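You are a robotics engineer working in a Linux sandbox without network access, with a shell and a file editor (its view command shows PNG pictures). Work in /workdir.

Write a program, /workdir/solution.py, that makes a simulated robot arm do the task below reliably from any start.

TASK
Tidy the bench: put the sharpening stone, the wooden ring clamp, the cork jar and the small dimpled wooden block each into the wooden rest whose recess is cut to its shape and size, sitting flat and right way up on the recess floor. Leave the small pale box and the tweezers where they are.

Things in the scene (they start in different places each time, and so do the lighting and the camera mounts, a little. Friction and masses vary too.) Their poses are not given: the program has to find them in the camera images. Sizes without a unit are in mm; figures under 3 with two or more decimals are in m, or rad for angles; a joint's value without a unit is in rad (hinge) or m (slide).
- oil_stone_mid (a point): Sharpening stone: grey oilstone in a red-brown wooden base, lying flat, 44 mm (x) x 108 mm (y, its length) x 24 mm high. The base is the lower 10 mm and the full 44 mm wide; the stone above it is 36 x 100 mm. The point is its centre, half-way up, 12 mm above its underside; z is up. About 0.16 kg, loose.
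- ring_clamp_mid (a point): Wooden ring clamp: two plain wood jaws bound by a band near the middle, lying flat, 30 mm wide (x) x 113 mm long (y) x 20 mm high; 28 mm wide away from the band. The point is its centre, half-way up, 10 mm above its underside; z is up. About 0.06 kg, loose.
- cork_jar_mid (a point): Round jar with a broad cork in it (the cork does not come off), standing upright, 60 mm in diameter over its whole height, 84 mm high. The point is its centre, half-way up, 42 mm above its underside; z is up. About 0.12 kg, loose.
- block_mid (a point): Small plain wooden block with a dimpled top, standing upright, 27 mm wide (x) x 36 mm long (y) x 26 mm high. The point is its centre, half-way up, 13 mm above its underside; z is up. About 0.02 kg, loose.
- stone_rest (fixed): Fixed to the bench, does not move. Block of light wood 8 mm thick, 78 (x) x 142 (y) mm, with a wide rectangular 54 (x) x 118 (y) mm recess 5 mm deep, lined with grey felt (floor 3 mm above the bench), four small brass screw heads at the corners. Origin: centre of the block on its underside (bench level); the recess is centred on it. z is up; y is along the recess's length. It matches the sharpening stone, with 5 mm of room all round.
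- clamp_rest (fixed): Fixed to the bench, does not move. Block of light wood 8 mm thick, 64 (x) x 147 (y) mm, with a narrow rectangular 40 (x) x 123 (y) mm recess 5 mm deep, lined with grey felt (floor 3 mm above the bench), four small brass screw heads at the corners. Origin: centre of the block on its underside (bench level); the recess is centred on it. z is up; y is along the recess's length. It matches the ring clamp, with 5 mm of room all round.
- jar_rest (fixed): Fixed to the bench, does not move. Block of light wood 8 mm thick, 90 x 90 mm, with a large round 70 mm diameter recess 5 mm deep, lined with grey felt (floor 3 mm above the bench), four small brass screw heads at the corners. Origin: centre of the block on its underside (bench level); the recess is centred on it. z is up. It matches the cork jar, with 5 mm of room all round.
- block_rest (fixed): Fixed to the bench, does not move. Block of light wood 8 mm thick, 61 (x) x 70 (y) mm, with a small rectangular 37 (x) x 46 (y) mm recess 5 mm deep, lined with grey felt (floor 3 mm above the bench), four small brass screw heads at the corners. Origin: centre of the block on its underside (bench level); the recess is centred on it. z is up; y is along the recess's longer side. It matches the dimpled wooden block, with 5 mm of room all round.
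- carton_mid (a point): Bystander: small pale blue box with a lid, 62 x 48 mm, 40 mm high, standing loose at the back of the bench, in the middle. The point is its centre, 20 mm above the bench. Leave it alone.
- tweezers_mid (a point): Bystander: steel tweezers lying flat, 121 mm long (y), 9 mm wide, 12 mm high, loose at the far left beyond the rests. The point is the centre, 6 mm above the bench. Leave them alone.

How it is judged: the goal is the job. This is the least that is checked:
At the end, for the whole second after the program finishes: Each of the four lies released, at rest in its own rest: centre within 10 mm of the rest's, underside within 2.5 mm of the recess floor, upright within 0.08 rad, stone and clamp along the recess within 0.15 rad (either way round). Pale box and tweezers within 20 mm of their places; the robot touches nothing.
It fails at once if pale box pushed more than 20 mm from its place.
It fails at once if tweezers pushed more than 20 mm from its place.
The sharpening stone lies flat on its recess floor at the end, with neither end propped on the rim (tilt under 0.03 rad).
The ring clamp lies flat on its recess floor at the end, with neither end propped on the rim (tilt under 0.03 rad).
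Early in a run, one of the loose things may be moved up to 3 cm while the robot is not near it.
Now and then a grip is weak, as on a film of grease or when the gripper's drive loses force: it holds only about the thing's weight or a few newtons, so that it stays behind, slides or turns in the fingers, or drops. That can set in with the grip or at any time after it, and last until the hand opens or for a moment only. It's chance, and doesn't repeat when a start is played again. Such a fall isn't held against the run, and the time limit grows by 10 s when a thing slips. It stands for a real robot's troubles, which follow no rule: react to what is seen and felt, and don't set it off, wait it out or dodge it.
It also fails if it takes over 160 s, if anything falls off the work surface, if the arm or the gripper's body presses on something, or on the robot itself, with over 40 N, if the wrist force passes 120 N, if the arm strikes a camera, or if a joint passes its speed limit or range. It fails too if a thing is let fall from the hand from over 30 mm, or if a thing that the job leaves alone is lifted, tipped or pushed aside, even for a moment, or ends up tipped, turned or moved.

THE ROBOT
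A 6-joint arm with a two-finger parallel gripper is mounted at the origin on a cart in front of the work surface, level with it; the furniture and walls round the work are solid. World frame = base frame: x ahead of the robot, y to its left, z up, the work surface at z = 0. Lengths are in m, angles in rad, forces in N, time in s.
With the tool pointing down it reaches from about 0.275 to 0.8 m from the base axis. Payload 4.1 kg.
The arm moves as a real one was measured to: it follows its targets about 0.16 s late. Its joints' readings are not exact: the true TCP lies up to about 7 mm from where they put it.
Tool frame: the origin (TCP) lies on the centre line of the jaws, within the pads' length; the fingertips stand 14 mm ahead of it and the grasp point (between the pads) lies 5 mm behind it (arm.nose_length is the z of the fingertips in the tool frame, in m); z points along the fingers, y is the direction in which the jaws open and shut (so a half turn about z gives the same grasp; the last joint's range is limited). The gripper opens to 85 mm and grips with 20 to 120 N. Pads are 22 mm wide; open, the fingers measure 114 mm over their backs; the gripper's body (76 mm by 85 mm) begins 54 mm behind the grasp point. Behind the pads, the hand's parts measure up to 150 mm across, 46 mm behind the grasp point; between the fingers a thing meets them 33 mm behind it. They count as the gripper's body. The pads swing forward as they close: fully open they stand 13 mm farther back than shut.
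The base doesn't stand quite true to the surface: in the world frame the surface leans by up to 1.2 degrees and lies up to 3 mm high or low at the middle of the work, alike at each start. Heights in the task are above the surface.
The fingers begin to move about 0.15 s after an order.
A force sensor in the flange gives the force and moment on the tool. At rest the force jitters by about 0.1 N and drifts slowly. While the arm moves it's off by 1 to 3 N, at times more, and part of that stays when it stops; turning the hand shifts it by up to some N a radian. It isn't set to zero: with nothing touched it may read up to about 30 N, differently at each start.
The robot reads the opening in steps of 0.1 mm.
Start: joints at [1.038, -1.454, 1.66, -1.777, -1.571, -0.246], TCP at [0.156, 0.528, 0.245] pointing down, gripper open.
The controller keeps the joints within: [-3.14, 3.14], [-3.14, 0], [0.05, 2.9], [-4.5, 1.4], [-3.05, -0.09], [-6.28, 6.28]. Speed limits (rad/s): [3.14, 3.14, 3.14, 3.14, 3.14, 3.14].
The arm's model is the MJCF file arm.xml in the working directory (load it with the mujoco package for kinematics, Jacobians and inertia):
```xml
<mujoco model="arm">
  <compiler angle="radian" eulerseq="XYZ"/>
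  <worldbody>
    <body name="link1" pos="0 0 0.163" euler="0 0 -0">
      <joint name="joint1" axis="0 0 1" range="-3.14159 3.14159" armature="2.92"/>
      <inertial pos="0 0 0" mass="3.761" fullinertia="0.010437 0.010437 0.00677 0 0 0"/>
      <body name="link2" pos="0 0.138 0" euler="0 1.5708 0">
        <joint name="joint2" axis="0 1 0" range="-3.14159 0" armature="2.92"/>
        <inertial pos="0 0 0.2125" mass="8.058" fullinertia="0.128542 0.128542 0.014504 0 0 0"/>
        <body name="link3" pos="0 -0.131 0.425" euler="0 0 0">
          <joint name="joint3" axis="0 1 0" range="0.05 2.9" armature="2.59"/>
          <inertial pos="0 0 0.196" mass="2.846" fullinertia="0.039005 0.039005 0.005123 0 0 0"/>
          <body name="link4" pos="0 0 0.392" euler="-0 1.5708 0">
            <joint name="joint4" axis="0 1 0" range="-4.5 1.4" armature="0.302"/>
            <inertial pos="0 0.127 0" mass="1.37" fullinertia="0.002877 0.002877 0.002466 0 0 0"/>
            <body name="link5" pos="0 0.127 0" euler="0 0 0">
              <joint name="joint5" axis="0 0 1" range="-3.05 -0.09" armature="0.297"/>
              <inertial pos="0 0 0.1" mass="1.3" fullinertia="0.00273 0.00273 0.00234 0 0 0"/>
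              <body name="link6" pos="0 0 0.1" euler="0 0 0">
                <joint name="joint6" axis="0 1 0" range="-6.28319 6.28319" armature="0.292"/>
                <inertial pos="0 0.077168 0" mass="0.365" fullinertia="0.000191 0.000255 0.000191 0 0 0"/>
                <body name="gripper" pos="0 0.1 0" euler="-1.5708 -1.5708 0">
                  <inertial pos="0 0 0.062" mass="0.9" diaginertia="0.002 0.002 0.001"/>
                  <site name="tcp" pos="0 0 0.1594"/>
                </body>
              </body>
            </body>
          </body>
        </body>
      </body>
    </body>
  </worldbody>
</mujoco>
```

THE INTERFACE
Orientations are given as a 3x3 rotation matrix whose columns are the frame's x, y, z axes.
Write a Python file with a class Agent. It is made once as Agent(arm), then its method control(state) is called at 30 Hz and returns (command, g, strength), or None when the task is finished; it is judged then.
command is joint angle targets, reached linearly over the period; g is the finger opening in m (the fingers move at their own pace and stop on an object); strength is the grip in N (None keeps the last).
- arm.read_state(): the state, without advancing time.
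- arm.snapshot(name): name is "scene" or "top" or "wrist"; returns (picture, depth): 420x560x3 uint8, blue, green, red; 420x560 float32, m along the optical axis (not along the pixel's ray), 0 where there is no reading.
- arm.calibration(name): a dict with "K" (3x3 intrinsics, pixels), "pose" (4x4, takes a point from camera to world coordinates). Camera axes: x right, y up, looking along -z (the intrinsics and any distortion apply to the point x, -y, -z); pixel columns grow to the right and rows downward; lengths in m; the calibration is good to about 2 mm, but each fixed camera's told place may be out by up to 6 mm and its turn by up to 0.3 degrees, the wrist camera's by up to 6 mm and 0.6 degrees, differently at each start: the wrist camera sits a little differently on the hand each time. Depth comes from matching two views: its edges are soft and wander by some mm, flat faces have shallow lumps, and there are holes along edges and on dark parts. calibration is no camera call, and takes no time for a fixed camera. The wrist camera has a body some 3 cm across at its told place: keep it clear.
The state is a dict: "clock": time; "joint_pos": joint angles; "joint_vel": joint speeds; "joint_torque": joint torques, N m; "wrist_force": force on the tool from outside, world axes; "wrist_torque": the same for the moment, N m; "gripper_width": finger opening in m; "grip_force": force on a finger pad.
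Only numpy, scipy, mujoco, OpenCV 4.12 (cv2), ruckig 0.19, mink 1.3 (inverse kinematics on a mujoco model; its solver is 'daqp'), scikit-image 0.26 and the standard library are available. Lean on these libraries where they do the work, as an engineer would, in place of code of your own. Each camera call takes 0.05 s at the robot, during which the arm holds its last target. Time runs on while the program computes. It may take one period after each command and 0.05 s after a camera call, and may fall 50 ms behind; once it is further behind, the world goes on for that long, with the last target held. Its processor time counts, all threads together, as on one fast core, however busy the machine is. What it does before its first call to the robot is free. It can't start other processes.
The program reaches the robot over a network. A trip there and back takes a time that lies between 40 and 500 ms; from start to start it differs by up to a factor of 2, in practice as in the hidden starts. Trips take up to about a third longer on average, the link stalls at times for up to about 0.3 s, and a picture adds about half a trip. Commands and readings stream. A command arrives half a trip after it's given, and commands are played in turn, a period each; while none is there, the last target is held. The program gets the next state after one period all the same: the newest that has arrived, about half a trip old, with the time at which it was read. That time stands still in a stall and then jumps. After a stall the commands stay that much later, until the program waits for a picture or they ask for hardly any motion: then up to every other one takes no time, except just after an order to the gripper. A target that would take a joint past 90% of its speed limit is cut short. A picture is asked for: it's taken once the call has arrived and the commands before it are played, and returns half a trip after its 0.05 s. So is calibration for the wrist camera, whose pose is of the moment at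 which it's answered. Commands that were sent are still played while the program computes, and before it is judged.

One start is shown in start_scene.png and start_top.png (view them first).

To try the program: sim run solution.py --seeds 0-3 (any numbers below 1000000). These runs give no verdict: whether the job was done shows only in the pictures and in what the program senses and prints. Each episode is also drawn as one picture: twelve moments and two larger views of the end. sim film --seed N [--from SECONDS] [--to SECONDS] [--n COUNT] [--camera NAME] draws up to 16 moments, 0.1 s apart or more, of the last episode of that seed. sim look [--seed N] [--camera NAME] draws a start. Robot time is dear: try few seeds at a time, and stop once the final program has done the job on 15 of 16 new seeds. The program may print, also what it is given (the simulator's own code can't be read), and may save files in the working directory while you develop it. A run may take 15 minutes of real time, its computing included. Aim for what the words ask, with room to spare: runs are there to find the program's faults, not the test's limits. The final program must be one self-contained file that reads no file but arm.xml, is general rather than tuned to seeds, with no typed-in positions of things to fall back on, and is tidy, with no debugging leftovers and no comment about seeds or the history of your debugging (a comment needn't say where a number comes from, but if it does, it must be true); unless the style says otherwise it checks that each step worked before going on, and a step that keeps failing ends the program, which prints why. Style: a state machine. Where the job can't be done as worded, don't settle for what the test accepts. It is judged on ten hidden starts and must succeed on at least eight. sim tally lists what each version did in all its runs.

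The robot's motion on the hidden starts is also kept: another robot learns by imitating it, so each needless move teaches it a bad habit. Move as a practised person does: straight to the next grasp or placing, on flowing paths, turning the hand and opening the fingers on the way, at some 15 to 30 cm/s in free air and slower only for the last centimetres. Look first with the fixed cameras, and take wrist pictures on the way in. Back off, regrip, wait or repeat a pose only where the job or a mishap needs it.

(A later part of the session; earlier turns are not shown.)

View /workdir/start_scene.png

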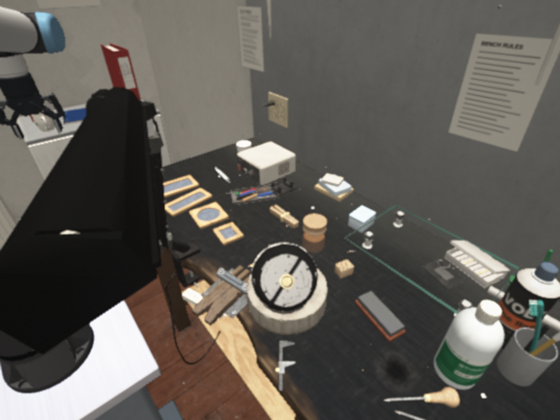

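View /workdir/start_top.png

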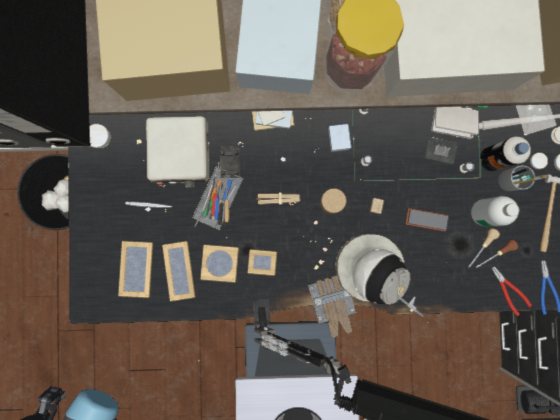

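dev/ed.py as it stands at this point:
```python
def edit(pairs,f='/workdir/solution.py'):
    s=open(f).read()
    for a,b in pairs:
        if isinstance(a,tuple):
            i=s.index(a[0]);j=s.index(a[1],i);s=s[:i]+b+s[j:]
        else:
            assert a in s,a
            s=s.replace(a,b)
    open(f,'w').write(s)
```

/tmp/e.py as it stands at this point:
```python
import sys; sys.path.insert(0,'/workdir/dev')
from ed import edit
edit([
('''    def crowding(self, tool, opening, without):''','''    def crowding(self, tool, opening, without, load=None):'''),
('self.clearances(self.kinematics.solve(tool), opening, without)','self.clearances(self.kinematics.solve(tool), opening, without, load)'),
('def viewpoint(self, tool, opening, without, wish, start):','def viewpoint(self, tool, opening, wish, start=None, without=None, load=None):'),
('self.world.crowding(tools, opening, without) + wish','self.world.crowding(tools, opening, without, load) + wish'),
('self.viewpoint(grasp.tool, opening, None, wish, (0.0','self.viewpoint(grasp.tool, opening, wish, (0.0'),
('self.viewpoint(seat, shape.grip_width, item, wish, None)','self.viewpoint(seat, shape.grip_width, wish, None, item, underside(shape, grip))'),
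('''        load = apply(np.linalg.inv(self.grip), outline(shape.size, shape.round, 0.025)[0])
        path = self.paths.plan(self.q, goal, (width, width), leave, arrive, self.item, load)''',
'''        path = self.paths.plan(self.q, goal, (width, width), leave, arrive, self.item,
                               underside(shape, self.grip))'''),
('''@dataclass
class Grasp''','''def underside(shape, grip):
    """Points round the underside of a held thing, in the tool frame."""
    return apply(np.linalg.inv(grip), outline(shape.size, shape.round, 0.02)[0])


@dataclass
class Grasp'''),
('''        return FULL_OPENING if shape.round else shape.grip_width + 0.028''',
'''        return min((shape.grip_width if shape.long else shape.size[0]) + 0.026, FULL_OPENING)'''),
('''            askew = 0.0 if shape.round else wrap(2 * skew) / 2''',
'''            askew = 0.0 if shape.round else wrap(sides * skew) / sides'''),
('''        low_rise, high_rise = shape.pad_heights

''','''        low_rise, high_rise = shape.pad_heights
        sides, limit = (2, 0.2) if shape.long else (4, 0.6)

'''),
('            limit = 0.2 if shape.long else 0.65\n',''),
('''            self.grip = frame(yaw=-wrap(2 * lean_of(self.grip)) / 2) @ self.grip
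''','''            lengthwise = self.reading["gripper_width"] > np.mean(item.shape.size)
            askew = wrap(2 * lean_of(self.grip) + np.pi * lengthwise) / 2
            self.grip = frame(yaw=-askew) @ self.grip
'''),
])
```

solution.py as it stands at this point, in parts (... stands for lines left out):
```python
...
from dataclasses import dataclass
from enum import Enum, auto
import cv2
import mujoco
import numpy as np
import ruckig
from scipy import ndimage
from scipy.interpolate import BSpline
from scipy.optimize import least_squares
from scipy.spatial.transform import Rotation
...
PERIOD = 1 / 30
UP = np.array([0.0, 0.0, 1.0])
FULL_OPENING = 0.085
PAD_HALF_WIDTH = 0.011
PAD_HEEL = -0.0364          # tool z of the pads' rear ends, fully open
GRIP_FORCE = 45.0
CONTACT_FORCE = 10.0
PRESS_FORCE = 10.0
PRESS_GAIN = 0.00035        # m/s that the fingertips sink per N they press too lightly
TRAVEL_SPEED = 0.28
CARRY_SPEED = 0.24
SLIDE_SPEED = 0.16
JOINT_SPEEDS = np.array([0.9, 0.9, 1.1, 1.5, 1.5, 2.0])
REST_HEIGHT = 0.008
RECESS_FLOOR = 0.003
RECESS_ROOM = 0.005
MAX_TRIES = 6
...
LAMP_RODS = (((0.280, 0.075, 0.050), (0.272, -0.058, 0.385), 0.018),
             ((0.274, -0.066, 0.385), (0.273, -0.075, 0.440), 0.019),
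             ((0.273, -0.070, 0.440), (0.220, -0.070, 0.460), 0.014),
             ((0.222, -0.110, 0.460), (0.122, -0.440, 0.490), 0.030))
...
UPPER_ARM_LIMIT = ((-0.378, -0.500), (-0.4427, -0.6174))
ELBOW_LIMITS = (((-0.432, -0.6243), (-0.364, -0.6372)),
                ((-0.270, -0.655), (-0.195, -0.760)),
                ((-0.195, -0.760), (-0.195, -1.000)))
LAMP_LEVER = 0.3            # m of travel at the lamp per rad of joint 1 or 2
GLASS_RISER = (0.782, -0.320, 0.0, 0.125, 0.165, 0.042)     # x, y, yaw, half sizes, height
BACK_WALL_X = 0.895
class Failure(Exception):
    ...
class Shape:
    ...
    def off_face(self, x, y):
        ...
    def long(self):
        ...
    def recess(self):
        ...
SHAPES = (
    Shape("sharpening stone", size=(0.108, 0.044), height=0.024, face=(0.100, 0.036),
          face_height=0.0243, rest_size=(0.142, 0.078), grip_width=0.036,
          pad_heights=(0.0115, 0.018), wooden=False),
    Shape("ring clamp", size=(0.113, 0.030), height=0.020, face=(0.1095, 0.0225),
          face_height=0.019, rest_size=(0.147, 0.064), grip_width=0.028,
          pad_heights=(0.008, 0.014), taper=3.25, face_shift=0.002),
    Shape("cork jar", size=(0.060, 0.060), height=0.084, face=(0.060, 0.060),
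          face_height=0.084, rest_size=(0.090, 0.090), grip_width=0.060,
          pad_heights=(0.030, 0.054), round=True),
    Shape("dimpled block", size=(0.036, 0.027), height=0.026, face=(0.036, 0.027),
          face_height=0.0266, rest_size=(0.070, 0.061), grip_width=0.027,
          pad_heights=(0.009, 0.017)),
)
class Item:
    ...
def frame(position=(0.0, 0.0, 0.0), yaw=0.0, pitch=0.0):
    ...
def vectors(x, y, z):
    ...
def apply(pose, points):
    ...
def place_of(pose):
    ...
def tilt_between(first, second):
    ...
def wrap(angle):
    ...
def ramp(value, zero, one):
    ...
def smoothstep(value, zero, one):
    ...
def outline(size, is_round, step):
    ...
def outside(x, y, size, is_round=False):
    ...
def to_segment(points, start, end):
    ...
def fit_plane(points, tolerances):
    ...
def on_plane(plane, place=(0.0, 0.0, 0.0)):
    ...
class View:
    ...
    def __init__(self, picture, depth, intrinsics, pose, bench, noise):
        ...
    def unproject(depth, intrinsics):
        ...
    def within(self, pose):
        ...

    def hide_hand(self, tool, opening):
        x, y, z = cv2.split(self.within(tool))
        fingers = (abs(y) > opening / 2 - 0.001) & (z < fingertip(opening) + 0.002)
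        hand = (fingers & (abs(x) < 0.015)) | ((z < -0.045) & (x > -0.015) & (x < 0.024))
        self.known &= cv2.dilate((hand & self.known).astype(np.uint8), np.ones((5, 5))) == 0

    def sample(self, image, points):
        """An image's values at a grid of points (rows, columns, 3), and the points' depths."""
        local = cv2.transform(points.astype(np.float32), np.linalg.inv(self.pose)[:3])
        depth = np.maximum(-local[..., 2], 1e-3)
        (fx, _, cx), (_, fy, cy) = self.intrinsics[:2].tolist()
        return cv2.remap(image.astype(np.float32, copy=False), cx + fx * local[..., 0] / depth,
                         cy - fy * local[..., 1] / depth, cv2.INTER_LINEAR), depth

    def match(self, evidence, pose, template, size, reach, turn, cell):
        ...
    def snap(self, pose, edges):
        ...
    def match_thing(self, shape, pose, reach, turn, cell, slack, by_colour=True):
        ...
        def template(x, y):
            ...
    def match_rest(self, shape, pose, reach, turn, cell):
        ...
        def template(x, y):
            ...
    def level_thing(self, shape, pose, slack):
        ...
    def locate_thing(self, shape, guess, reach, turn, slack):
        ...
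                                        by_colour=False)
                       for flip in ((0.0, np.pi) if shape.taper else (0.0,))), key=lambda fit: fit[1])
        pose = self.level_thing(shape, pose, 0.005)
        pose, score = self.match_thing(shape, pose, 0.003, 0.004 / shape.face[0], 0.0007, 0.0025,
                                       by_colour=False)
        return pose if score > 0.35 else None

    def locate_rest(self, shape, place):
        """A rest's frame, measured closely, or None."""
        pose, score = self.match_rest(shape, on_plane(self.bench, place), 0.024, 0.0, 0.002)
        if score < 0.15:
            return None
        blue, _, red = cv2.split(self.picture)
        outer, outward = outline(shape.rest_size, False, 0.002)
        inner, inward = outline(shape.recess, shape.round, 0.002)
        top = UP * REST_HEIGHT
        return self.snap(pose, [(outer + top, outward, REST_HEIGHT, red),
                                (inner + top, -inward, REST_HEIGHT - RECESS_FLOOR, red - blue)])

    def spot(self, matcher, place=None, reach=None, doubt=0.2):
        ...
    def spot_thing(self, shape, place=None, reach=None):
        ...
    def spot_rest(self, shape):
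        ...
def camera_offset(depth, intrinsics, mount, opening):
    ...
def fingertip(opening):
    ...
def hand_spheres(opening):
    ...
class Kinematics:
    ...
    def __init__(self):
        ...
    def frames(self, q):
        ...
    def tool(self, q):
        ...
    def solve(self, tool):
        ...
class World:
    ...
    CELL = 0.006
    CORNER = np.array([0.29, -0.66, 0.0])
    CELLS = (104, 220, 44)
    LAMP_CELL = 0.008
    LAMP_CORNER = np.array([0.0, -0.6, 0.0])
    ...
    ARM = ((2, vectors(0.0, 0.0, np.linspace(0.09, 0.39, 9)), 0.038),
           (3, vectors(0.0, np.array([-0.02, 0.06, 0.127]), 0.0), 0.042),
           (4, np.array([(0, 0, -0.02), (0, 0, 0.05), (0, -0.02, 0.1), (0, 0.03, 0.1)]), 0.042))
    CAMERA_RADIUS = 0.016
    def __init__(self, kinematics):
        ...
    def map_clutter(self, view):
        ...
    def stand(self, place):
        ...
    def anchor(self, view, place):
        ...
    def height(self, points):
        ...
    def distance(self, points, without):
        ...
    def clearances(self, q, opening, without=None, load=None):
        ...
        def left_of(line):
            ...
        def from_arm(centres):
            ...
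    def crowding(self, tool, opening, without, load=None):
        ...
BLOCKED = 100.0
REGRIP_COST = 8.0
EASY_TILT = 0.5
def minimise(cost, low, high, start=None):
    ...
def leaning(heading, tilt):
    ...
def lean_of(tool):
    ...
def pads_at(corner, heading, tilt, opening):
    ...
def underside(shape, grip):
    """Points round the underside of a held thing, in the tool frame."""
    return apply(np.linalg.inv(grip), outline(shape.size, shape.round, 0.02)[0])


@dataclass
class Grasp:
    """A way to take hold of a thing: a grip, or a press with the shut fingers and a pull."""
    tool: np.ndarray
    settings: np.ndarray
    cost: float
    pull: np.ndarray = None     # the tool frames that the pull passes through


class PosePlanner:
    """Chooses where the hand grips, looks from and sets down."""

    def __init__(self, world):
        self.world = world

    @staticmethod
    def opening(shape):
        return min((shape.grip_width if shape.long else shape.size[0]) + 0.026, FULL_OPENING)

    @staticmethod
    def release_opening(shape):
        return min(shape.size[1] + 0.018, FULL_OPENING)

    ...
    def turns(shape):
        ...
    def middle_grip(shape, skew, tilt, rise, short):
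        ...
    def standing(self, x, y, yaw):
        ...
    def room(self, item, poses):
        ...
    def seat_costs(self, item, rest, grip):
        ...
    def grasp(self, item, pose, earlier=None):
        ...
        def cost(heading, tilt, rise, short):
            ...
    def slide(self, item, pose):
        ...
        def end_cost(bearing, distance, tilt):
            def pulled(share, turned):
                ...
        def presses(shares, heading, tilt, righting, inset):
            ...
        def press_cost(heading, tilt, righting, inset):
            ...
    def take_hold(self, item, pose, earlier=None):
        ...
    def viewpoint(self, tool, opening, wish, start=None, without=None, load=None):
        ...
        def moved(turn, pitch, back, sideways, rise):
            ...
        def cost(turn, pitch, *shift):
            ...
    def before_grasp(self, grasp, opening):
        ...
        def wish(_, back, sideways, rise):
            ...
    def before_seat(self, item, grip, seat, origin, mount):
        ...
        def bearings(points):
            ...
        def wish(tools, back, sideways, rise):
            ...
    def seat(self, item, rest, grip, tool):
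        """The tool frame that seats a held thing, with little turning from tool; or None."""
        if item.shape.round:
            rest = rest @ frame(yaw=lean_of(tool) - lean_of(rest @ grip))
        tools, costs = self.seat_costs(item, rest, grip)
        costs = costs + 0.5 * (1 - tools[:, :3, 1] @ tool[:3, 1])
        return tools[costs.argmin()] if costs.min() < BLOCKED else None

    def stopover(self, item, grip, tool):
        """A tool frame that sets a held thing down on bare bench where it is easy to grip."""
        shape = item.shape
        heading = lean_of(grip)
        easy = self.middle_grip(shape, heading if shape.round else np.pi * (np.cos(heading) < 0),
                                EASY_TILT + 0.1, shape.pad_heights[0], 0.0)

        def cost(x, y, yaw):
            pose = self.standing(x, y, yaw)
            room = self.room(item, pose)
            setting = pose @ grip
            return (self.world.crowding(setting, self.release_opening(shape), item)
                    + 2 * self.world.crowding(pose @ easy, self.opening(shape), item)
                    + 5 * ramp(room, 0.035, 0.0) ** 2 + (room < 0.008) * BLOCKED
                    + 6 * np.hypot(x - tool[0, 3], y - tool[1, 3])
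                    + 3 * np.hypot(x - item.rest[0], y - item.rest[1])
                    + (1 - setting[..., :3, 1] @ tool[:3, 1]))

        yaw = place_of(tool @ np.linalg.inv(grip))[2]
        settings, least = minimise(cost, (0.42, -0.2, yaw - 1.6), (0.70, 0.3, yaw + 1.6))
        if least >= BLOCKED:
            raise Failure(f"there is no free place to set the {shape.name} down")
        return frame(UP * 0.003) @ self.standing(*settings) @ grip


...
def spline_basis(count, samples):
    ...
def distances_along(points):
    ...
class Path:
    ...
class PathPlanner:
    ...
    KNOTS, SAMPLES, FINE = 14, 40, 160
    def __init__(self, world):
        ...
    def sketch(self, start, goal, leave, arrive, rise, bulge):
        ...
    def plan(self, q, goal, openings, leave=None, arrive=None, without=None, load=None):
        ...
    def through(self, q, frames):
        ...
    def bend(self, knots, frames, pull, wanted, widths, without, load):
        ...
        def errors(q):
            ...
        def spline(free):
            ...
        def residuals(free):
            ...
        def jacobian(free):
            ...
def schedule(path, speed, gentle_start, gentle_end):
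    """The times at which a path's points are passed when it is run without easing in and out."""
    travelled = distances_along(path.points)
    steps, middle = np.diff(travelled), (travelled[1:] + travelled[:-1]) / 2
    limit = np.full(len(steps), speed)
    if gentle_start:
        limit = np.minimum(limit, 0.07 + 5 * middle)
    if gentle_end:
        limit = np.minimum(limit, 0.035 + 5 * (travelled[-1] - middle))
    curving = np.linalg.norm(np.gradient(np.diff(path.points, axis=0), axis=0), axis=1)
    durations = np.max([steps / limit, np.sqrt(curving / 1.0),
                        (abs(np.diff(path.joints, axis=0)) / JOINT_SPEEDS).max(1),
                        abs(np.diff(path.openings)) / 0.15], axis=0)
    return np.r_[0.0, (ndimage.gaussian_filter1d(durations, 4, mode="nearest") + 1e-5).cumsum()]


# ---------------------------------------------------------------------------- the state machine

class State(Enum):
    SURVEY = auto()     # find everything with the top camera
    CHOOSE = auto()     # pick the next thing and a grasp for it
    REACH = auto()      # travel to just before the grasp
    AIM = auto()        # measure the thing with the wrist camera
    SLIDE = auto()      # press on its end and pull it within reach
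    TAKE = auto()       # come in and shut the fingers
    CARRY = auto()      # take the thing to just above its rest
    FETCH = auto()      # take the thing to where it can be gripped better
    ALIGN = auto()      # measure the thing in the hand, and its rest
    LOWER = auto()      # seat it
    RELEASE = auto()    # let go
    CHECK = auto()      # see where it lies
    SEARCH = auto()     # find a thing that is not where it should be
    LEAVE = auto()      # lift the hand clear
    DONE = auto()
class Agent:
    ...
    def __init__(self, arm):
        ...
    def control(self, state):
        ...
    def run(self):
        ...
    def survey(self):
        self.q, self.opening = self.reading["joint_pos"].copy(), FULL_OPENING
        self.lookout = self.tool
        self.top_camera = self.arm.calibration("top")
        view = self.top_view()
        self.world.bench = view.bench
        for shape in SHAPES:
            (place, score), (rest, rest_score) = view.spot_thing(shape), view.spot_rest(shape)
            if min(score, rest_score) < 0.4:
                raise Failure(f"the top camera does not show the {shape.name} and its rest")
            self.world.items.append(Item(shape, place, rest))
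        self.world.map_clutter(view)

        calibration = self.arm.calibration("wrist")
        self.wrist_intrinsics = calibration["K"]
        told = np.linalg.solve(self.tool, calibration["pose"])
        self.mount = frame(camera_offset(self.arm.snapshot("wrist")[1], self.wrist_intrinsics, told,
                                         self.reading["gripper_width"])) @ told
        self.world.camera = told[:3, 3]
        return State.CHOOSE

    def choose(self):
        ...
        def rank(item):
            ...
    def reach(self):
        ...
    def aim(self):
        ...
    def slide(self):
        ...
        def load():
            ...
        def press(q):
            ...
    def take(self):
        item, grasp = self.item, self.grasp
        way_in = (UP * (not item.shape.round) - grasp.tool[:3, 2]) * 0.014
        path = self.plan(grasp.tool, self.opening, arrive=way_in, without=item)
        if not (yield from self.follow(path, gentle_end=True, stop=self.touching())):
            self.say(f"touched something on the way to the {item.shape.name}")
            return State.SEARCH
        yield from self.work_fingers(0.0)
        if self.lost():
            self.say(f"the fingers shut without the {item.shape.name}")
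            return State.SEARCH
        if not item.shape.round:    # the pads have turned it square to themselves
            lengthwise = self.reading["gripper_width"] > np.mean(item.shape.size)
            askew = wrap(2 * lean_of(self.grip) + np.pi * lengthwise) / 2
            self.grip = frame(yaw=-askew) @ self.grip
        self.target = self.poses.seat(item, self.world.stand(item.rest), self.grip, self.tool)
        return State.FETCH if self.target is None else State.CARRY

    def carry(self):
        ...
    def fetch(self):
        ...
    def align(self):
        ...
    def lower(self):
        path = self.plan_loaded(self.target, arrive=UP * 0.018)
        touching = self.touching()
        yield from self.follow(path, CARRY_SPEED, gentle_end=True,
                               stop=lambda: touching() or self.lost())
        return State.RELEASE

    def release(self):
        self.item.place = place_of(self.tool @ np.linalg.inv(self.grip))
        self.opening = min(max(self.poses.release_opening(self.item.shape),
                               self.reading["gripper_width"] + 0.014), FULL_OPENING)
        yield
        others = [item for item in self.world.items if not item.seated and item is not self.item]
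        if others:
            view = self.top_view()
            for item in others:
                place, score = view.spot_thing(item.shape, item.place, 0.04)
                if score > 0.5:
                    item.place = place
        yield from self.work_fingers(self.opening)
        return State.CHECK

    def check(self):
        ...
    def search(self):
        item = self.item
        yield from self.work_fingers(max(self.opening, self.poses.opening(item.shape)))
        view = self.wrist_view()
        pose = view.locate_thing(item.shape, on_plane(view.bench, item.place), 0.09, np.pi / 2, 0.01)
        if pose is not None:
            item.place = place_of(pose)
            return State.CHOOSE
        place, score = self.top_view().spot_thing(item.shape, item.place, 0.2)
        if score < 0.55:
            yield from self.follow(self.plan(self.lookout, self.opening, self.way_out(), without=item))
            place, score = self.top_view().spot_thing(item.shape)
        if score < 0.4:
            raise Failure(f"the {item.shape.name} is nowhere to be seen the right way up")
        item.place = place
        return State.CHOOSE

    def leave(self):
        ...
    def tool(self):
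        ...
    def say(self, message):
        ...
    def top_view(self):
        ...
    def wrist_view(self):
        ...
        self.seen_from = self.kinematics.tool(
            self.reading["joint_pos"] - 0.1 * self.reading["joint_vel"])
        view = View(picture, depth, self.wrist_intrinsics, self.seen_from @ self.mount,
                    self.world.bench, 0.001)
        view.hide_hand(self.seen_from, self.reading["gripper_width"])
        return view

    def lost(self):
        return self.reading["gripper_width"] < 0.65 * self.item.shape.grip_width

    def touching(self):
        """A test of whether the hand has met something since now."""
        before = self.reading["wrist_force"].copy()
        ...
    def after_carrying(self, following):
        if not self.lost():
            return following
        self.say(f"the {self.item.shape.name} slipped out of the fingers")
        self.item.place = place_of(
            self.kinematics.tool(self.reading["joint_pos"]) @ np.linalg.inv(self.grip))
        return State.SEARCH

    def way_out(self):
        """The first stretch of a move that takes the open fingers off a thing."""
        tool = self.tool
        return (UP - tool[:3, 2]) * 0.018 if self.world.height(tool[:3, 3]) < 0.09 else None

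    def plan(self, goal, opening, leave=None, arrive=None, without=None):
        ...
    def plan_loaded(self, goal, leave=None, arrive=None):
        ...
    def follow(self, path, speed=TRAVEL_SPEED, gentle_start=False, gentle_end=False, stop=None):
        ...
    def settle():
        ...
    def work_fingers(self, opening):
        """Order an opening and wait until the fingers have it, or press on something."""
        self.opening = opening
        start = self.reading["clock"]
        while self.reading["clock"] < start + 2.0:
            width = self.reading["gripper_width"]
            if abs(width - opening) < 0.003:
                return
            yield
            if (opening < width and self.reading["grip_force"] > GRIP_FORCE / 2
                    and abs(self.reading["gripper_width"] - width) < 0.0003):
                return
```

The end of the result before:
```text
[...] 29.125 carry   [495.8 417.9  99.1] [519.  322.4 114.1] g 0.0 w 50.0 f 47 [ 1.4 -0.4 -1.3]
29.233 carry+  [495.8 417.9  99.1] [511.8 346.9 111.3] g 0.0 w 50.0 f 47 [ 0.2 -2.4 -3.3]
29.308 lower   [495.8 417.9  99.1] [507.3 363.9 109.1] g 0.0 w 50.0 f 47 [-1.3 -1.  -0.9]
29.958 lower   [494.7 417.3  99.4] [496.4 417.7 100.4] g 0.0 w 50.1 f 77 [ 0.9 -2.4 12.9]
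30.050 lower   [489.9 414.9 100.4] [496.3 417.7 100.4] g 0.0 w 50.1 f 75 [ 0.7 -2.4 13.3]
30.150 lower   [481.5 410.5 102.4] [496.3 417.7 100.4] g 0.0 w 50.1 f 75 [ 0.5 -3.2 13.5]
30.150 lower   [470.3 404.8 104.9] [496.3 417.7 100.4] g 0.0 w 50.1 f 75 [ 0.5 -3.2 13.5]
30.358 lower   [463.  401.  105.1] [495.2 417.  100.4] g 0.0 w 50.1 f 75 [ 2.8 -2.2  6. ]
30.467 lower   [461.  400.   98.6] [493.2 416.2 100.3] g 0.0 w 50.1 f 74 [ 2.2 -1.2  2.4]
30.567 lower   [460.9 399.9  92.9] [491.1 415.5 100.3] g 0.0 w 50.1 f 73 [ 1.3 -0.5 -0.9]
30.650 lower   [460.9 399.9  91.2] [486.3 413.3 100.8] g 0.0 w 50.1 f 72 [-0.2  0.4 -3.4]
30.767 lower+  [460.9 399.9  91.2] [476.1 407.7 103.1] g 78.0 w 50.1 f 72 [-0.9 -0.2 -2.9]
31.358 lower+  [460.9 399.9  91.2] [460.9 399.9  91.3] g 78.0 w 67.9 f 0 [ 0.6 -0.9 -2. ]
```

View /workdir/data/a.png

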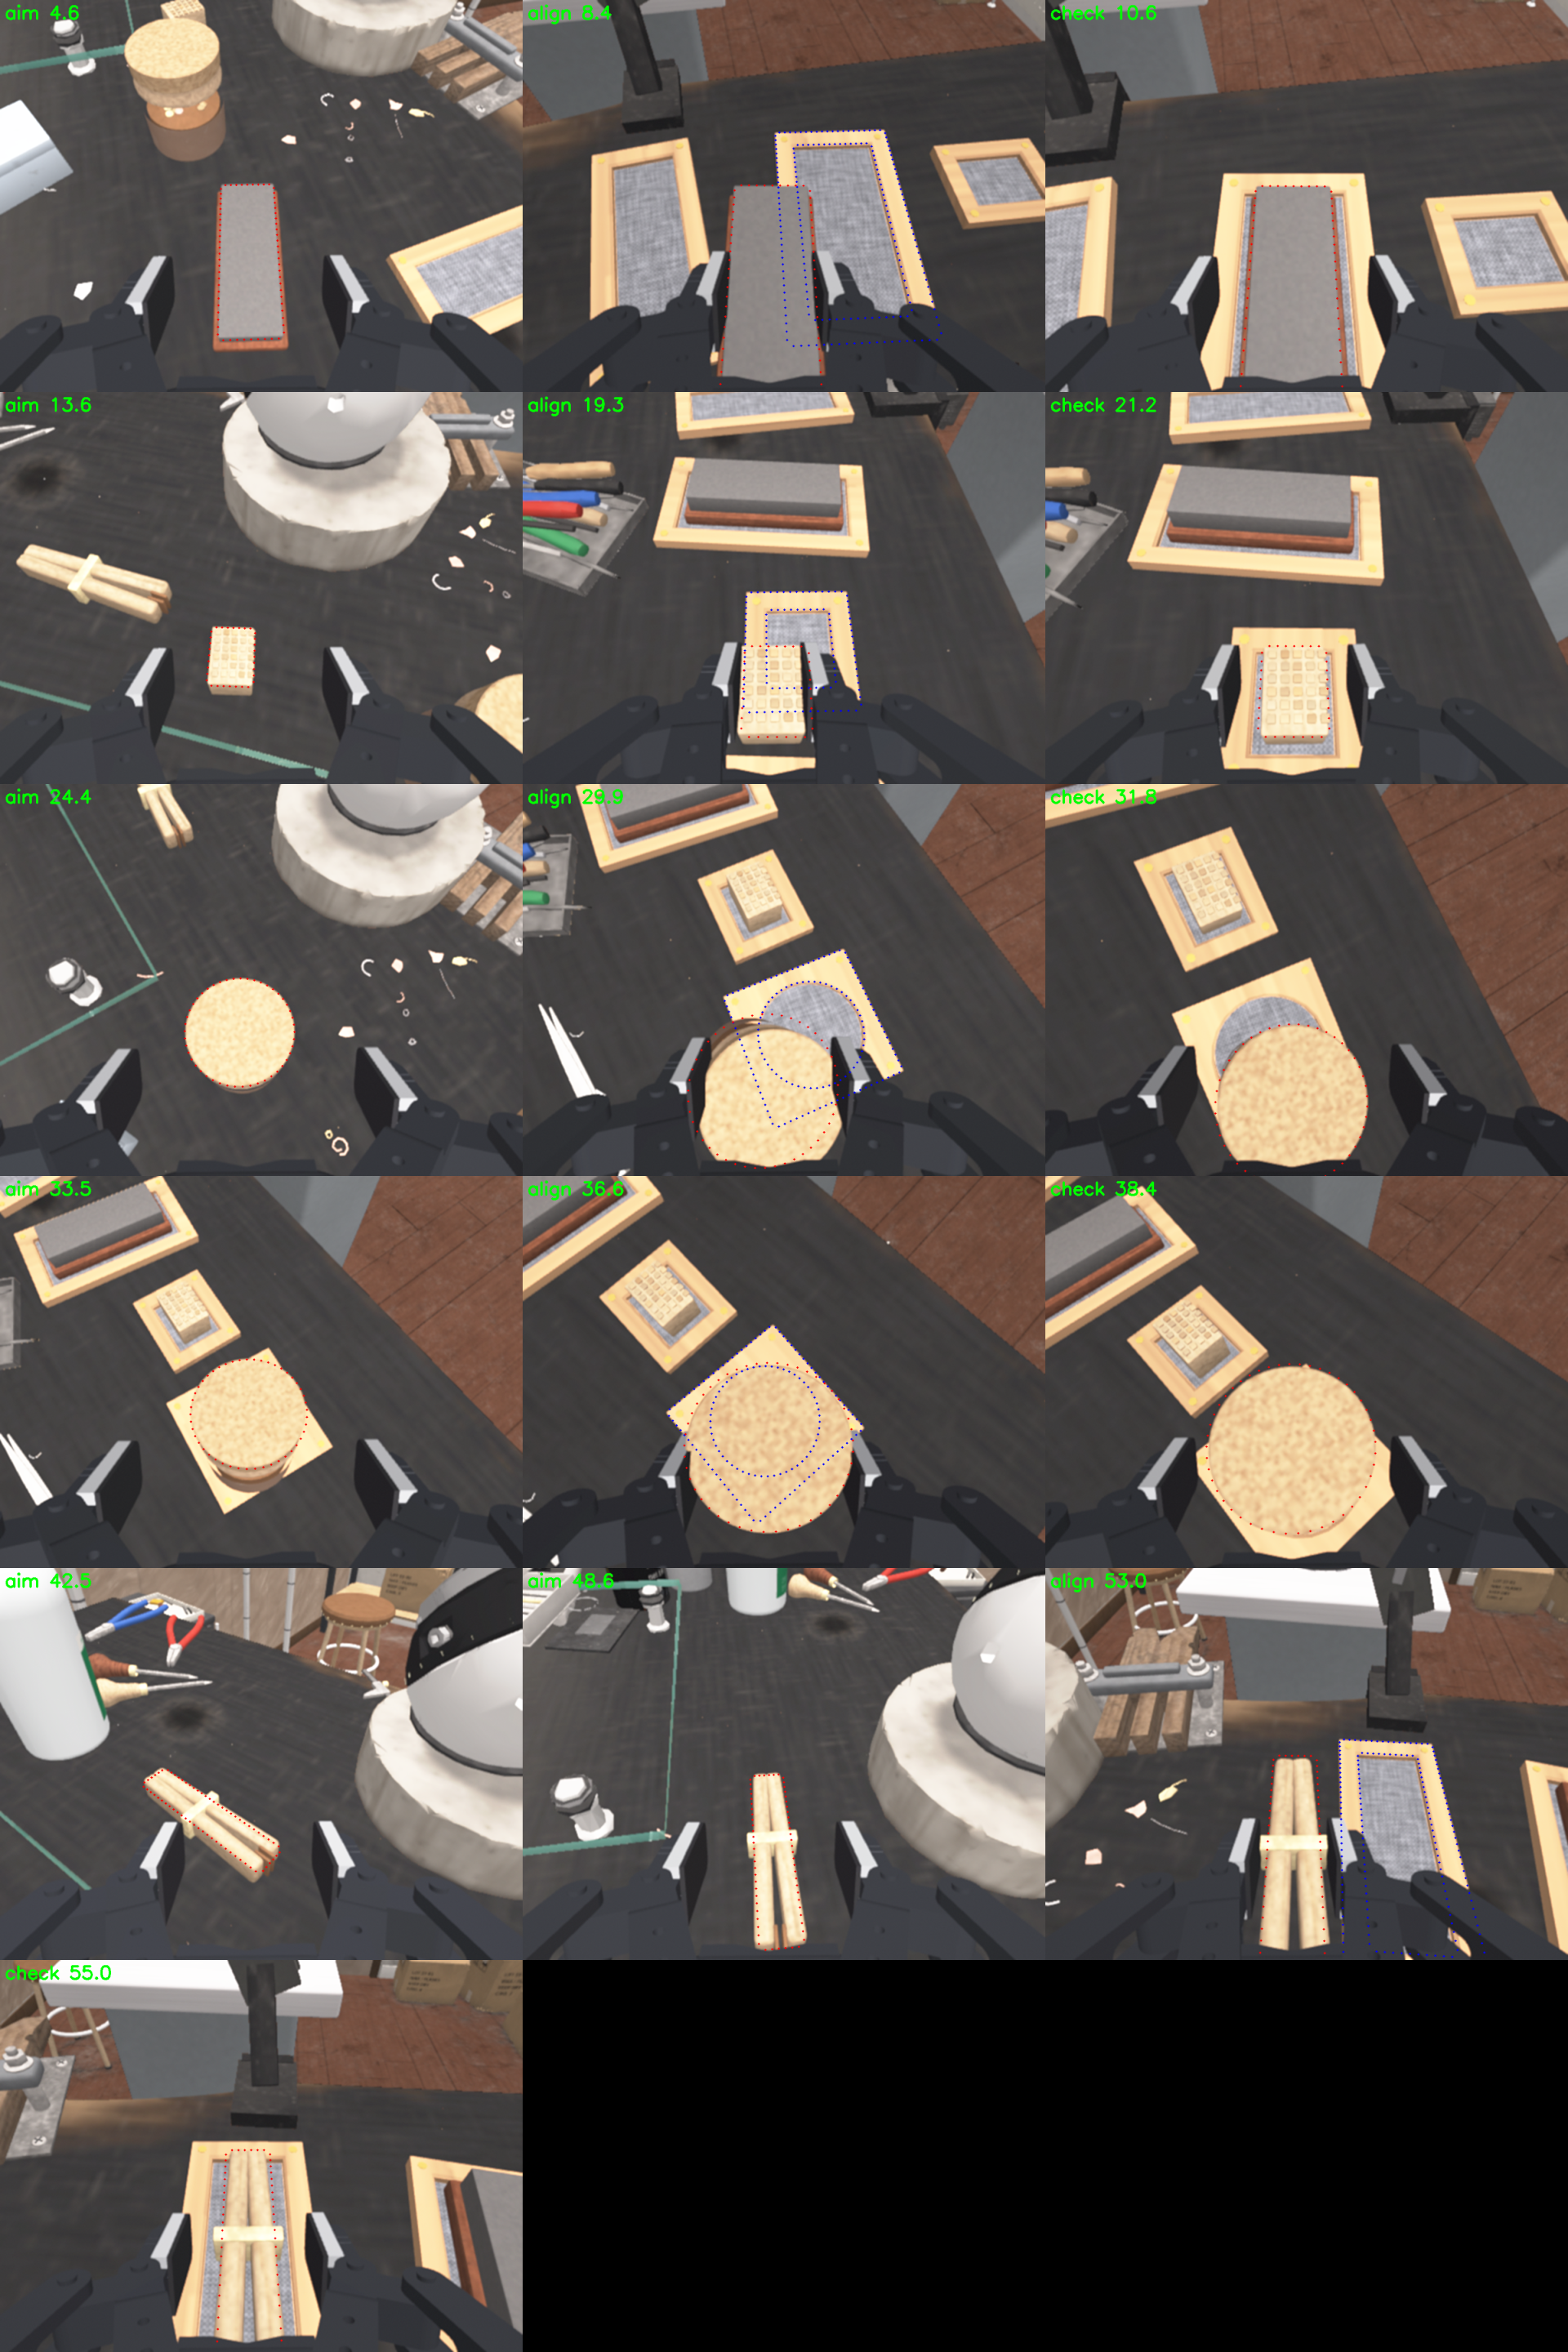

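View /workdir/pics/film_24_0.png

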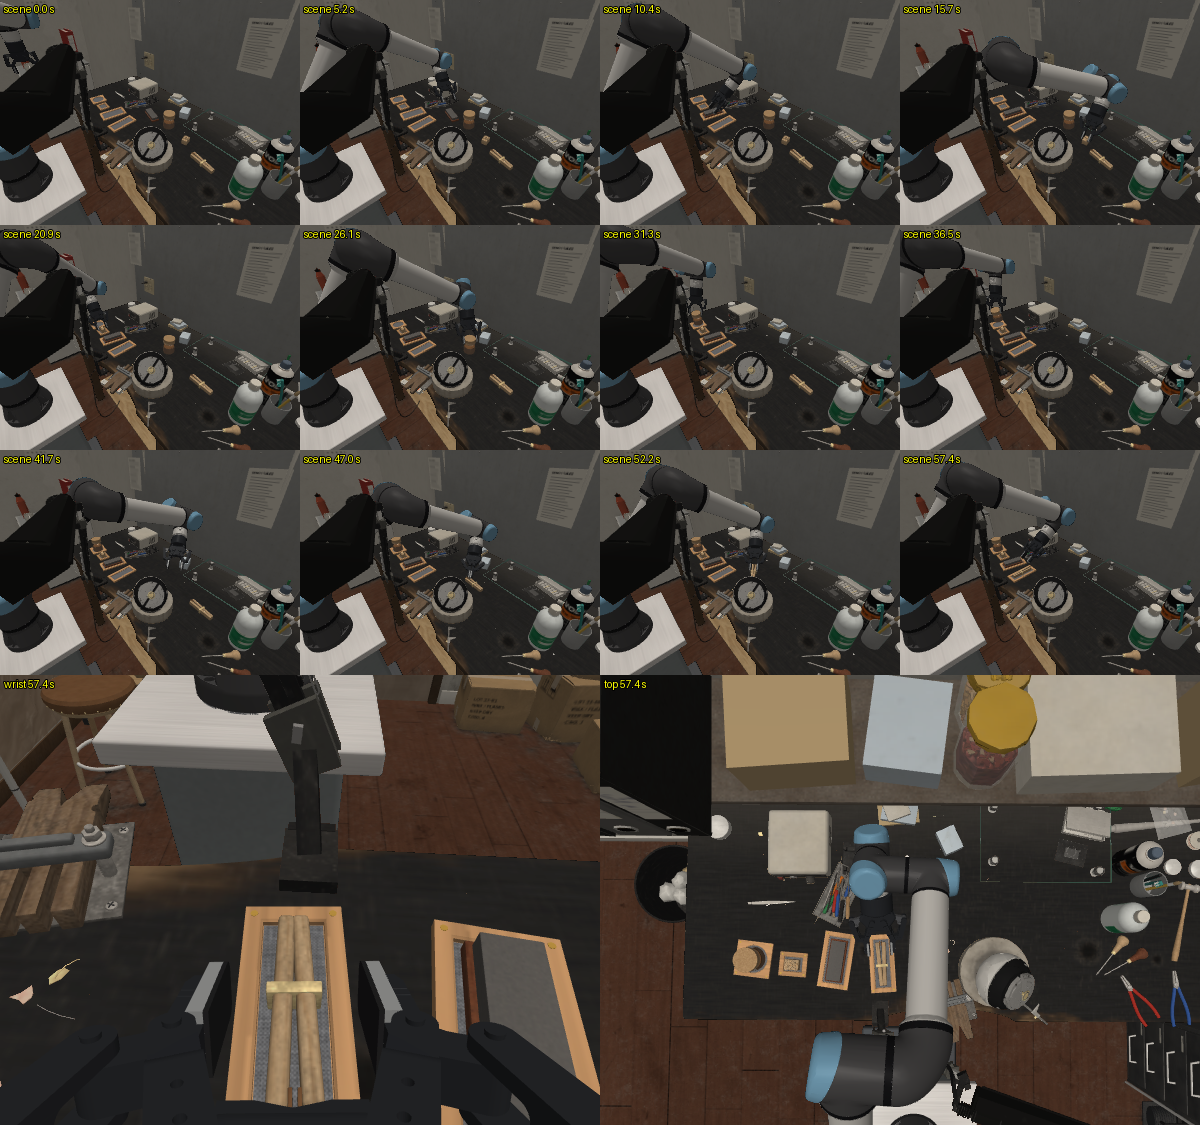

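```bash
cd /workdir && cat > /tmp/e.py <<'E'
import sys; sys.path.insert(0,'/workdir/dev')
from ed import edit
edit([
('''    def locate_rest(self''','''    def locate_held(self, shape, tool, grip):
        """The frame of a thing that may have sunk or swung since it was gripped, or None."""
        points = self.within(tool)[::3, ::3][self.known[::3, ::3]]
        points = points[(abs(points[:, 1]) < 0.4 * shape.grip_width)
                        & (np.hypot(points[:, 0], points[:, 2]) < 0.075)]
        height = apply(np.linalg.solve(on_plane(self.bench), tool), points)[:, 2]
        points = points[height > REST_HEIGHT + 0.005]
        grips = grip @ frame(pitch=np.linspace(-1.0, 1.0, 41))
        levels = np.arange(-0.046, 0.012, 0.001)
        votes = ndimage.gaussian_filter1d(
            [np.histogram(above - shape.face_height, levels)[0] * 1.0
             for above in apply(grips, points)[..., 2]], 1.0)
        swing, level = np.unravel_index(votes.argmax(), votes.shape)
        guess = tool @ np.linalg.inv(grips[swing]) @ frame(UP * levels[level])
        return self.locate_thing(shape, guess, 0.04, 0.8, 0.01)

    def locate_rest(self'''),
('''    def sample(self, image''','''    def hide_thing(self, item):
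        x, y, _ = cv2.split(self.within(on_plane(self.bench, item.place)))
        self.known &= outside(x, y, item.shape.size, item.shape.round) > 0.004

    def sample(self, image'''),
('''            self.world.items.append(Item(shape, place, rest))
''','''            self.world.items.append(Item(shape, place, rest))
            view.hide_thing(self.world.items[-1])
'''),
('''    FETCH = auto()      # take the thing to where it can be gripped better
''','''    INSPECT = auto()    # see what a grip that felt wrong has done to the thing
    FETCH = auto()      # take the thing to where it can be gripped better
'''),
('    LOWER = auto()      # seat it','    LOWER = auto()      # set it down'),
('''            self.say(f"the fingers shut without the {item.shape.name}")
            return State.SEARCH
''','''            self.say(f"the fingers shut without the {item.shape.name}")
            return State.SEARCH
        if not self.firm():
            self.say(f"the grip on the {item.shape.name} is weak")
            return State.RELEASE
'''),
(('''        self.target = self.poses.seat(item, self.world.stand(item.rest), self.grip, self.tool)
        return State.FETCH if''','    def release'),'''        return State.CARRY

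    def carry(self):
        item = self.item
        seat = self.poses.seat(item, self.world.stand(item.rest), self.grip, self.tool)
        if seat is None:
            return State.FETCH
        goal = self.poses.before_seat(item, self.grip, seat, self.tool[:3, 3], self.mount)
        path = self.plan_loaded(goal, leave=UP * max(0.03 - self.held_height(), 0.005))
        arrived = yield from self.follow(path, CARRY_SPEED, gentle_start=True, stop=self.slipping())
        yield from self.settle()
        return State.ALIGN if arrived else State.INSPECT

    def inspect(self):
        item, before = self.item, self.grip
        seen = self.measure_grip(self.wrist_view())
        if self.lost():
            return self.dropped()
        if not seen:
            return State.FETCH
        moved = np.linalg.solve(before, self.grip)
        if self.firm() and np.linalg.norm(moved[:3, 3]) < 0.008 and moved[2, 2] > np.cos(0.15):
            return State.CARRY
        self.say(f"the {item.shape.name} is slipping")
        self.target = self.poses.straight_down(item, self.grip, self.tool)
        return State.FETCH if self.target is None else State.LOWER

    def fetch(self):
        self.target = self.poses.stopover(self.item, self.grip, self.tool)
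        path = self.plan_loaded(self.target, UP * max(0.02 - self.held_height(), 0.005), UP * 0.02)
        return (yield from self.set_down(path, gentle_start=True))

    def align(self):
        item, view = self.item, self.wrist_view()
        if self.lost():
            return self.dropped()
        self.world.anchor(view, item.rest)
        rest = view.locate_rest(item.shape, item.rest)
        if not self.measure_grip(view) or rest is None:
            self.say(f"cannot make out the {item.shape.name} over its rest")
            return State.FETCH
        item.rest = place_of(rest)
        self.target = self.poses.seat(item, rest, self.grip, self.tool)
        return State.FETCH if self.target is None else State.LOWER

    def lower(self):
        drop = np.clip(0.6 * (self.tool - self.target)[2, 3], 0.002, 0.018)
        return (yield from self.set_down(self.plan_loaded(self.target, arrive=UP * drop)))

'''),
('''        self.item.place = place_of(self.tool @ np.linalg.inv(self.grip))
        self.opening = min(''','''        self.item.place = place_of(self.tool @ np.linalg.inv(self.grip))
        self.opening = min('''),
('''        place, score = self.top_view().spot_thing(item.shape, item.place, 0.2)
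''','''        place, score = self.spot_again(0.2)
'''),
('''            place, score = self.top_view().spot_thing(item.shape)
''','''            place, score = self.spot_again(0.55)
'''),
(('    def lost(self)','    def way_out'),'''    def spot_again(self, reach):
        """Look for the present thing with the top camera: ((x, y, yaw), score)."""
        view = self.top_view()
        for other in self.world.items:
            if other is not self.item:
                view.hide_thing(other)
        return view.spot_thing(self.item.shape, self.item.place, reach)

    def measure_grip(self, view):
        """Update how the thing sits in the hand. Returns whether it was seen there."""
        shape = self.item.shape
        pose = view.locate_held(shape, self.seen_from, self.grip)
        if pose is None:
            return False
        held = np.linalg.solve(self.seen_from, pose)
        if not shape.long:      # the pads hide its sides, but they also centre it
            held[1, 3] = -held[1, 2] * np.linalg.inv(held)[2, 3]
        self.grip = np.linalg.inv(held)
        return True

    def held_height(self):
        return self.world.height(apply(self.tool, underside(self.item.shape, self.grip))).min()

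    def lost(self):
        return self.reading["gripper_width"] < 0.65 * self.item.shape.grip_width

    def firm(self):
        return self.reading["grip_force"] > GRIP_FORCE / 2

    def holding(self):
        """Whether the thing is still in the hand; if so, its place is noted."""
        if not self.lost():
            tool = self.kinematics.tool(self.reading["joint_pos"])
            self.item.place = place_of(tool @ np.linalg.inv(self.grip))
        return not self.lost()

    def slipping(self):
        """A test of whether the grip has weakened or shifted since now."""
        width = self.reading["gripper_width"]
        return lambda: not (self.holding() and self.firm()
                            and abs(self.reading["gripper_width"] - width) < 0.005)

    def touching(self):
        """A test of whether the hand has met something since now."""
        before = self.reading["wrist_force"].copy()

        def test():
            x, y, z = self.reading["wrist_force"] - before
            return np.linalg.norm((x, y, max(z, 0.0))) > CONTACT_FORCE

        return test

    def dropped(self):
        self.say(f"the {self.item.shape.name} slipped out of the fingers")
        return State.SEARCH

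    def set_down(self, path, gentle_start=False):
        touching = self.touching()
        yield from self.follow(path, CARRY_SPEED, gentle_start, gentle_end=True,
                               stop=lambda: not self.holding() or touching())
        return self.dropped() if self.lost() else State.RELEASE

'''),
(('''        self.opening = opening
        start = self.reading["clock"]''','''            if (opening < width and'''),'''        self.opening = opening
        start = self.reading["clock"]
        while self.reading["clock"] < start + 2.0:
            width, clock = self.reading["gripper_width"], self.reading["clock"]
            if abs(width - opening) < 0.003:
                return
            yield
'''),
('''            if (opening < width and self.reading["grip_force"] > GRIP_FORCE / 2
''','''            if (opening < width and self.reading["clock"] > clock and self.reading["grip_force"] > 2.0
'''),
('''    def stopover(self''','''    def straight_down(self, item, grip, tool):
        """The tool frame that stands a held thing on the bench below it, or None without room."""
        pose = self.standing(*place_of(tool @ np.linalg.inv(grip)))
        cost = self.world.crowding(pose @ grip, self.release_opening(item.shape), item)
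        return pose @ grip if cost < BLOCKED and self.room(item, pose) > 0.002 else None

    def stopover(self'''),
('return frame(UP * 0.003) @ self.standing(*settings) @ grip','return self.standing(*settings) @ grip'),
])
E
python /tmp/e.py; cat dev/show.py dev/redo.py; cat > dev/held.py <<'E'
import pickle,glob,sys,time; sys.path.insert(0,'.')
from solution import *
np.set_printoptions(suppress=True,precision=1,linewidth=200)
for D in sys.argv[1:]:
  for f in sorted(glob.glob(D+'/v*.pkl')):
    r=pickle.load(open(f,'rb'))
    if r['tag'] not in('align','inspect'): continue
    v=View(r['pic'],r['depth'],r['K'],r['pose'],r['bench'],.001);v.hide_hand(r['tool'],r['width'])
    _,name,guess,a,old=[x for x in r['fits'] if x[0]=='thing'][0];sh=[s for s in SHAPES if s.name==name][0]
    for sw,dz in ((0,0),(.5,.012),(-.4,.02)):
        grip=frame(-UP*dz)@np.linalg.solve(guess,r['tool'])@frame(pitch=sw)
        t=time.time();p=v.locate_held(sh,r['tool'],grip)
        print(f[-8:],name,sw,None if p is None else (np.linalg.solve(guess,p)[:3,3]*1e3,'%.3f'%tilt_between(guess,p)),'old',np.linalg.solve(guess,old)[:3,3]*1e3,'%.2fs'%(time.time()-t))
E
OMP_NUM_THREADS=1 python dev/held.py data/r20869654 data/r20869414
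```

```text
import pickle,sys,glob; sys.path.insert(0,'.')
from solution import *
R=[pickle.load(open(f,'rb')) for f in sorted(glob.glob(sys.argv[1]+'/v*'))];redo='redo' in sys.argv;SH={s.name:s for s in SHAPES};ims=[]
for r in R:
    if r['cam']=='top' and r['tag']!='search': continue
    im=cv2.resize(r['pic'],None,fx=2,fy=2,interpolation=2)
    if redo and r['cam']=='wrist': v=View(r['pic'],r['depth'],r['K'],r['pose'],r['bench'],.001);v.hide_hand(r['tool'],r['width'])
    def draw(P,c):
        L=apply(np.linalg.inv(r['pose']),P);K=r['K']
        for u,w in zip(K[0,2]-K[0,0]*L[:,0]/L[:,2],K[1,2]+K[1,1]*L[:,1]/L[:,2]): cv2.circle(im,(int((2*u+.5)*4),int((2*w+.5)*4)),7,c,-1,16,2)
    for kind,n,g,a,p in r['fits']:
        s=SH[n]
        if redo:
            p0=p;p=v.locate_thing(s,g,*a) if kind=='thing' else v.locate_rest(s,g)
            if (p is None)!=(p0 is None) or p is not None and abs(p-p0).max()>.002: print(r['clock'],kind,n,None if p is None else place_of(p),None if p0 is None else place_of(p0))
        if p is None: cv2.putText(im,kind+' FAIL',(10,90),0,1.3,(0,0,255),3);continue
        if kind=='thing': draw(apply(p,outline(s.face,s.round,.004)[0]+UP*s.face_height),(0,0,255))
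        else:
            for z,o in ((s.rest_size,False),(s.recess,s.round)): draw(apply(p,outline(z,o,.004)[0]+UP*REST_HEIGHT),(255,0,0))
    cv2.putText(im,'%s %.1f'%(r['tag'],r['clock']),(10,40),0,1.3,(0,255,0),3);ims.append(cv2.resize(im,(640,480),interpolation=3))
a=[int(k) for k in sys.argv[2:] if k.lstrip('-').isdigit()];ims=ims[slice(*a)] if a else ims
ims+=[ims[0]*0]*(-len(ims)%3)
cv2.imwrite('data/a.png',np.vstack([np.hstack(ims[i:i+3]) for i in range(0,len(ims),3)]))
import pickle,sys,glob,time; sys.path.insert(0,'.')
from solution import *
np.set_printoptions(suppress=True,precision=1)
SH={s.name:s for s in SHAPES};M=View.match_thing;sc=[]
def m(*a,**k): r=M(*a,**k);sc.append(round(r[1],2));return r
View.match_thing=m
for d in sys.argv[1:]:
  for f in sorted(glob.glob(d+'/v*')):
    r=pickle.load(open(f,'rb'))
    if r['cam']!='wrist': continue
    t=time.process_time();v=View(r['pic'],r['depth'],r['K'],r['pose'],r['bench'],.001);v.hide_hand(r['tool'],r['width'])
    for kind,n,g,a,p in r['fits']:
        if kind=='thing':
            sc.clear();p=v.locate_thing(SH[n],g,*a);o=np.linalg.solve(g,p) if p is not None else np.eye(4)*np.nan
            print(d[5:],r['tag'],'%.1f'%r['clock'],n[:5],o[:3,3]*1e3,'yaw %.3f tilt %.3f'%(wrap(2*place_of(o)[2])/2,np.arccos(o[2,2])),sc,'cpu %.2f'%(time.process_time()-t))
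v002.pkl sharpening stone 0 (array([-0.5, -0.3, -0.3]), '0.016') old [-0.5 -0.3 -0.3] 0.38s
v002.pkl sharpening stone 0.5 (array([-0.5, -0.3, -0.3]), '0.016') old [-0.5 -0.3 -0.3] 0.36s
v002.pkl sharpening stone -0.4 (array([-0.5, -0.3, -0.3]), '0.016') old [-0.5 -0.3 -0.3] 0.25s
v006.pkl dimpled block 0 (array([-0.9,  1.7, -0.1]), '0.021') old [-0.9  1.7 -0.1] 0.08s
v006.pkl dimpled block 0.5 (array([-0.9,  1.7, -0.1]), '0.021') old [-0.9  1.7 -0.1] 0.09s
v006.pkl dimpled block -0.4 (array([-0.9,  1.7, -0.1]), '0.021') old [-0.9  1.7 -0.1] 0.08s
v010.pkl cork jar 0 (array([  4.5, -26.4, -13.4]), '0.373') old [  5.1 -31.7 -11.3] 0.06s
v010.pkl cork jar 0.5 (array([  4.5, -26.4, -13.4]), '0.373') old [  5.1 -31.7 -11.3] 0.06s
v010.pkl cork jar -0.4 (array([  4.5, -26.4, -13.4]), '0.373') old [  5.1 -31.7 -11.3] 0.08s
v014.pkl cork jar 0 (array([-3.3, -1.5, -1.6]), '0.150') old [-3.2 -1.3 -1.5] 0.08s
v014.pkl cork jar 0.5 (array([-3.3, -1.5, -1.6]), '0.150') old [-3.2 -1.3 -1.5] 0.07s
v014.pkl cork jar -0.4 (array([-3.3, -1.5, -1.6]), '0.150') old [-3.2 -1.3 -1.5] 0.07s
v019.pkl ring clamp 0 (array([ 3. ,  0.9, -0.3]), '0.011') old [ 3.   0.9 -0.3] 0.37s
v019.pkl ring clamp 0.5 (array([ 3. ,  0.9, -0.3]), '0.011') old [ 3.   0.9 -0.3] 0.35s
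v019.pkl ring clamp -0.4 (array([ 3. ,  0.9, -0.3]), '0.011') old [ 3.   0.9 -0.3] 0.63s
v002.pkl ring clamp 0 (array([-0.7, -0.6, -0.1]), '0.007') old [-0.7 -0.6 -0.1] 0.45s
v002.pkl ring clamp 0.5 (array([-0.7, -0.6, -0.1]), '0.007') old [-0.7 -0.6 -0.1] 0.45s
v002.pkl ring clamp -0.4 (array([-0.7, -0.6, -0.1]), '0.007') old [-0.7 -0.6 -0.1] 0.45s
v006.pkl cork jar 0 (array([-0.1, -2.5, -0.7]), '0.010') old [-0.1 -2.5 -0.7] 0.09s
v006.pkl cork jar 0.5 (array([-0.1, -2.5, -0.7]), '0.010') old [-0.1 -2.5 -0.7] 0.09s
v006.pkl cork jar -0.4 (array([-0.1, -2.5, -0.7]), '0.010') old [-0.1 -2.5 -0.7] 0.08s
v010.pkl dimpled block 0 (array([ 2.5, -1.7,  0.2]), '0.022') old [ 2.5 -1.7  0.2] 0.14s
v010.pkl dimpled block 0.5 (array([ 2.5, -1.7,  0.2]), '0.022') old [ 2.5 -1.7  0.2] 0.13s
v010.pkl dimpled block -0.4 (array([ 2.5, -1.7,  0.2]), '0.022') old [ 2.5 -1.7  0.2] 0.14s
v015.pkl sharpening stone 0 (array([-1.3, -0.4, -0. ]), '0.018') old [-1.3 -0.4 -0. ] 0.34s
v015.pkl sharpening stone 0.5 (array([-1.3, -0.4, -0. ]), '0.018') old [-1.3 -0.4 -0. ] 0.34s
v015.pkl sharpening stone -0.4 (array([-1.3, -0.4, -0. ]), '0.018') old [-1.3 -0.4 -0. ] 0.32s
```

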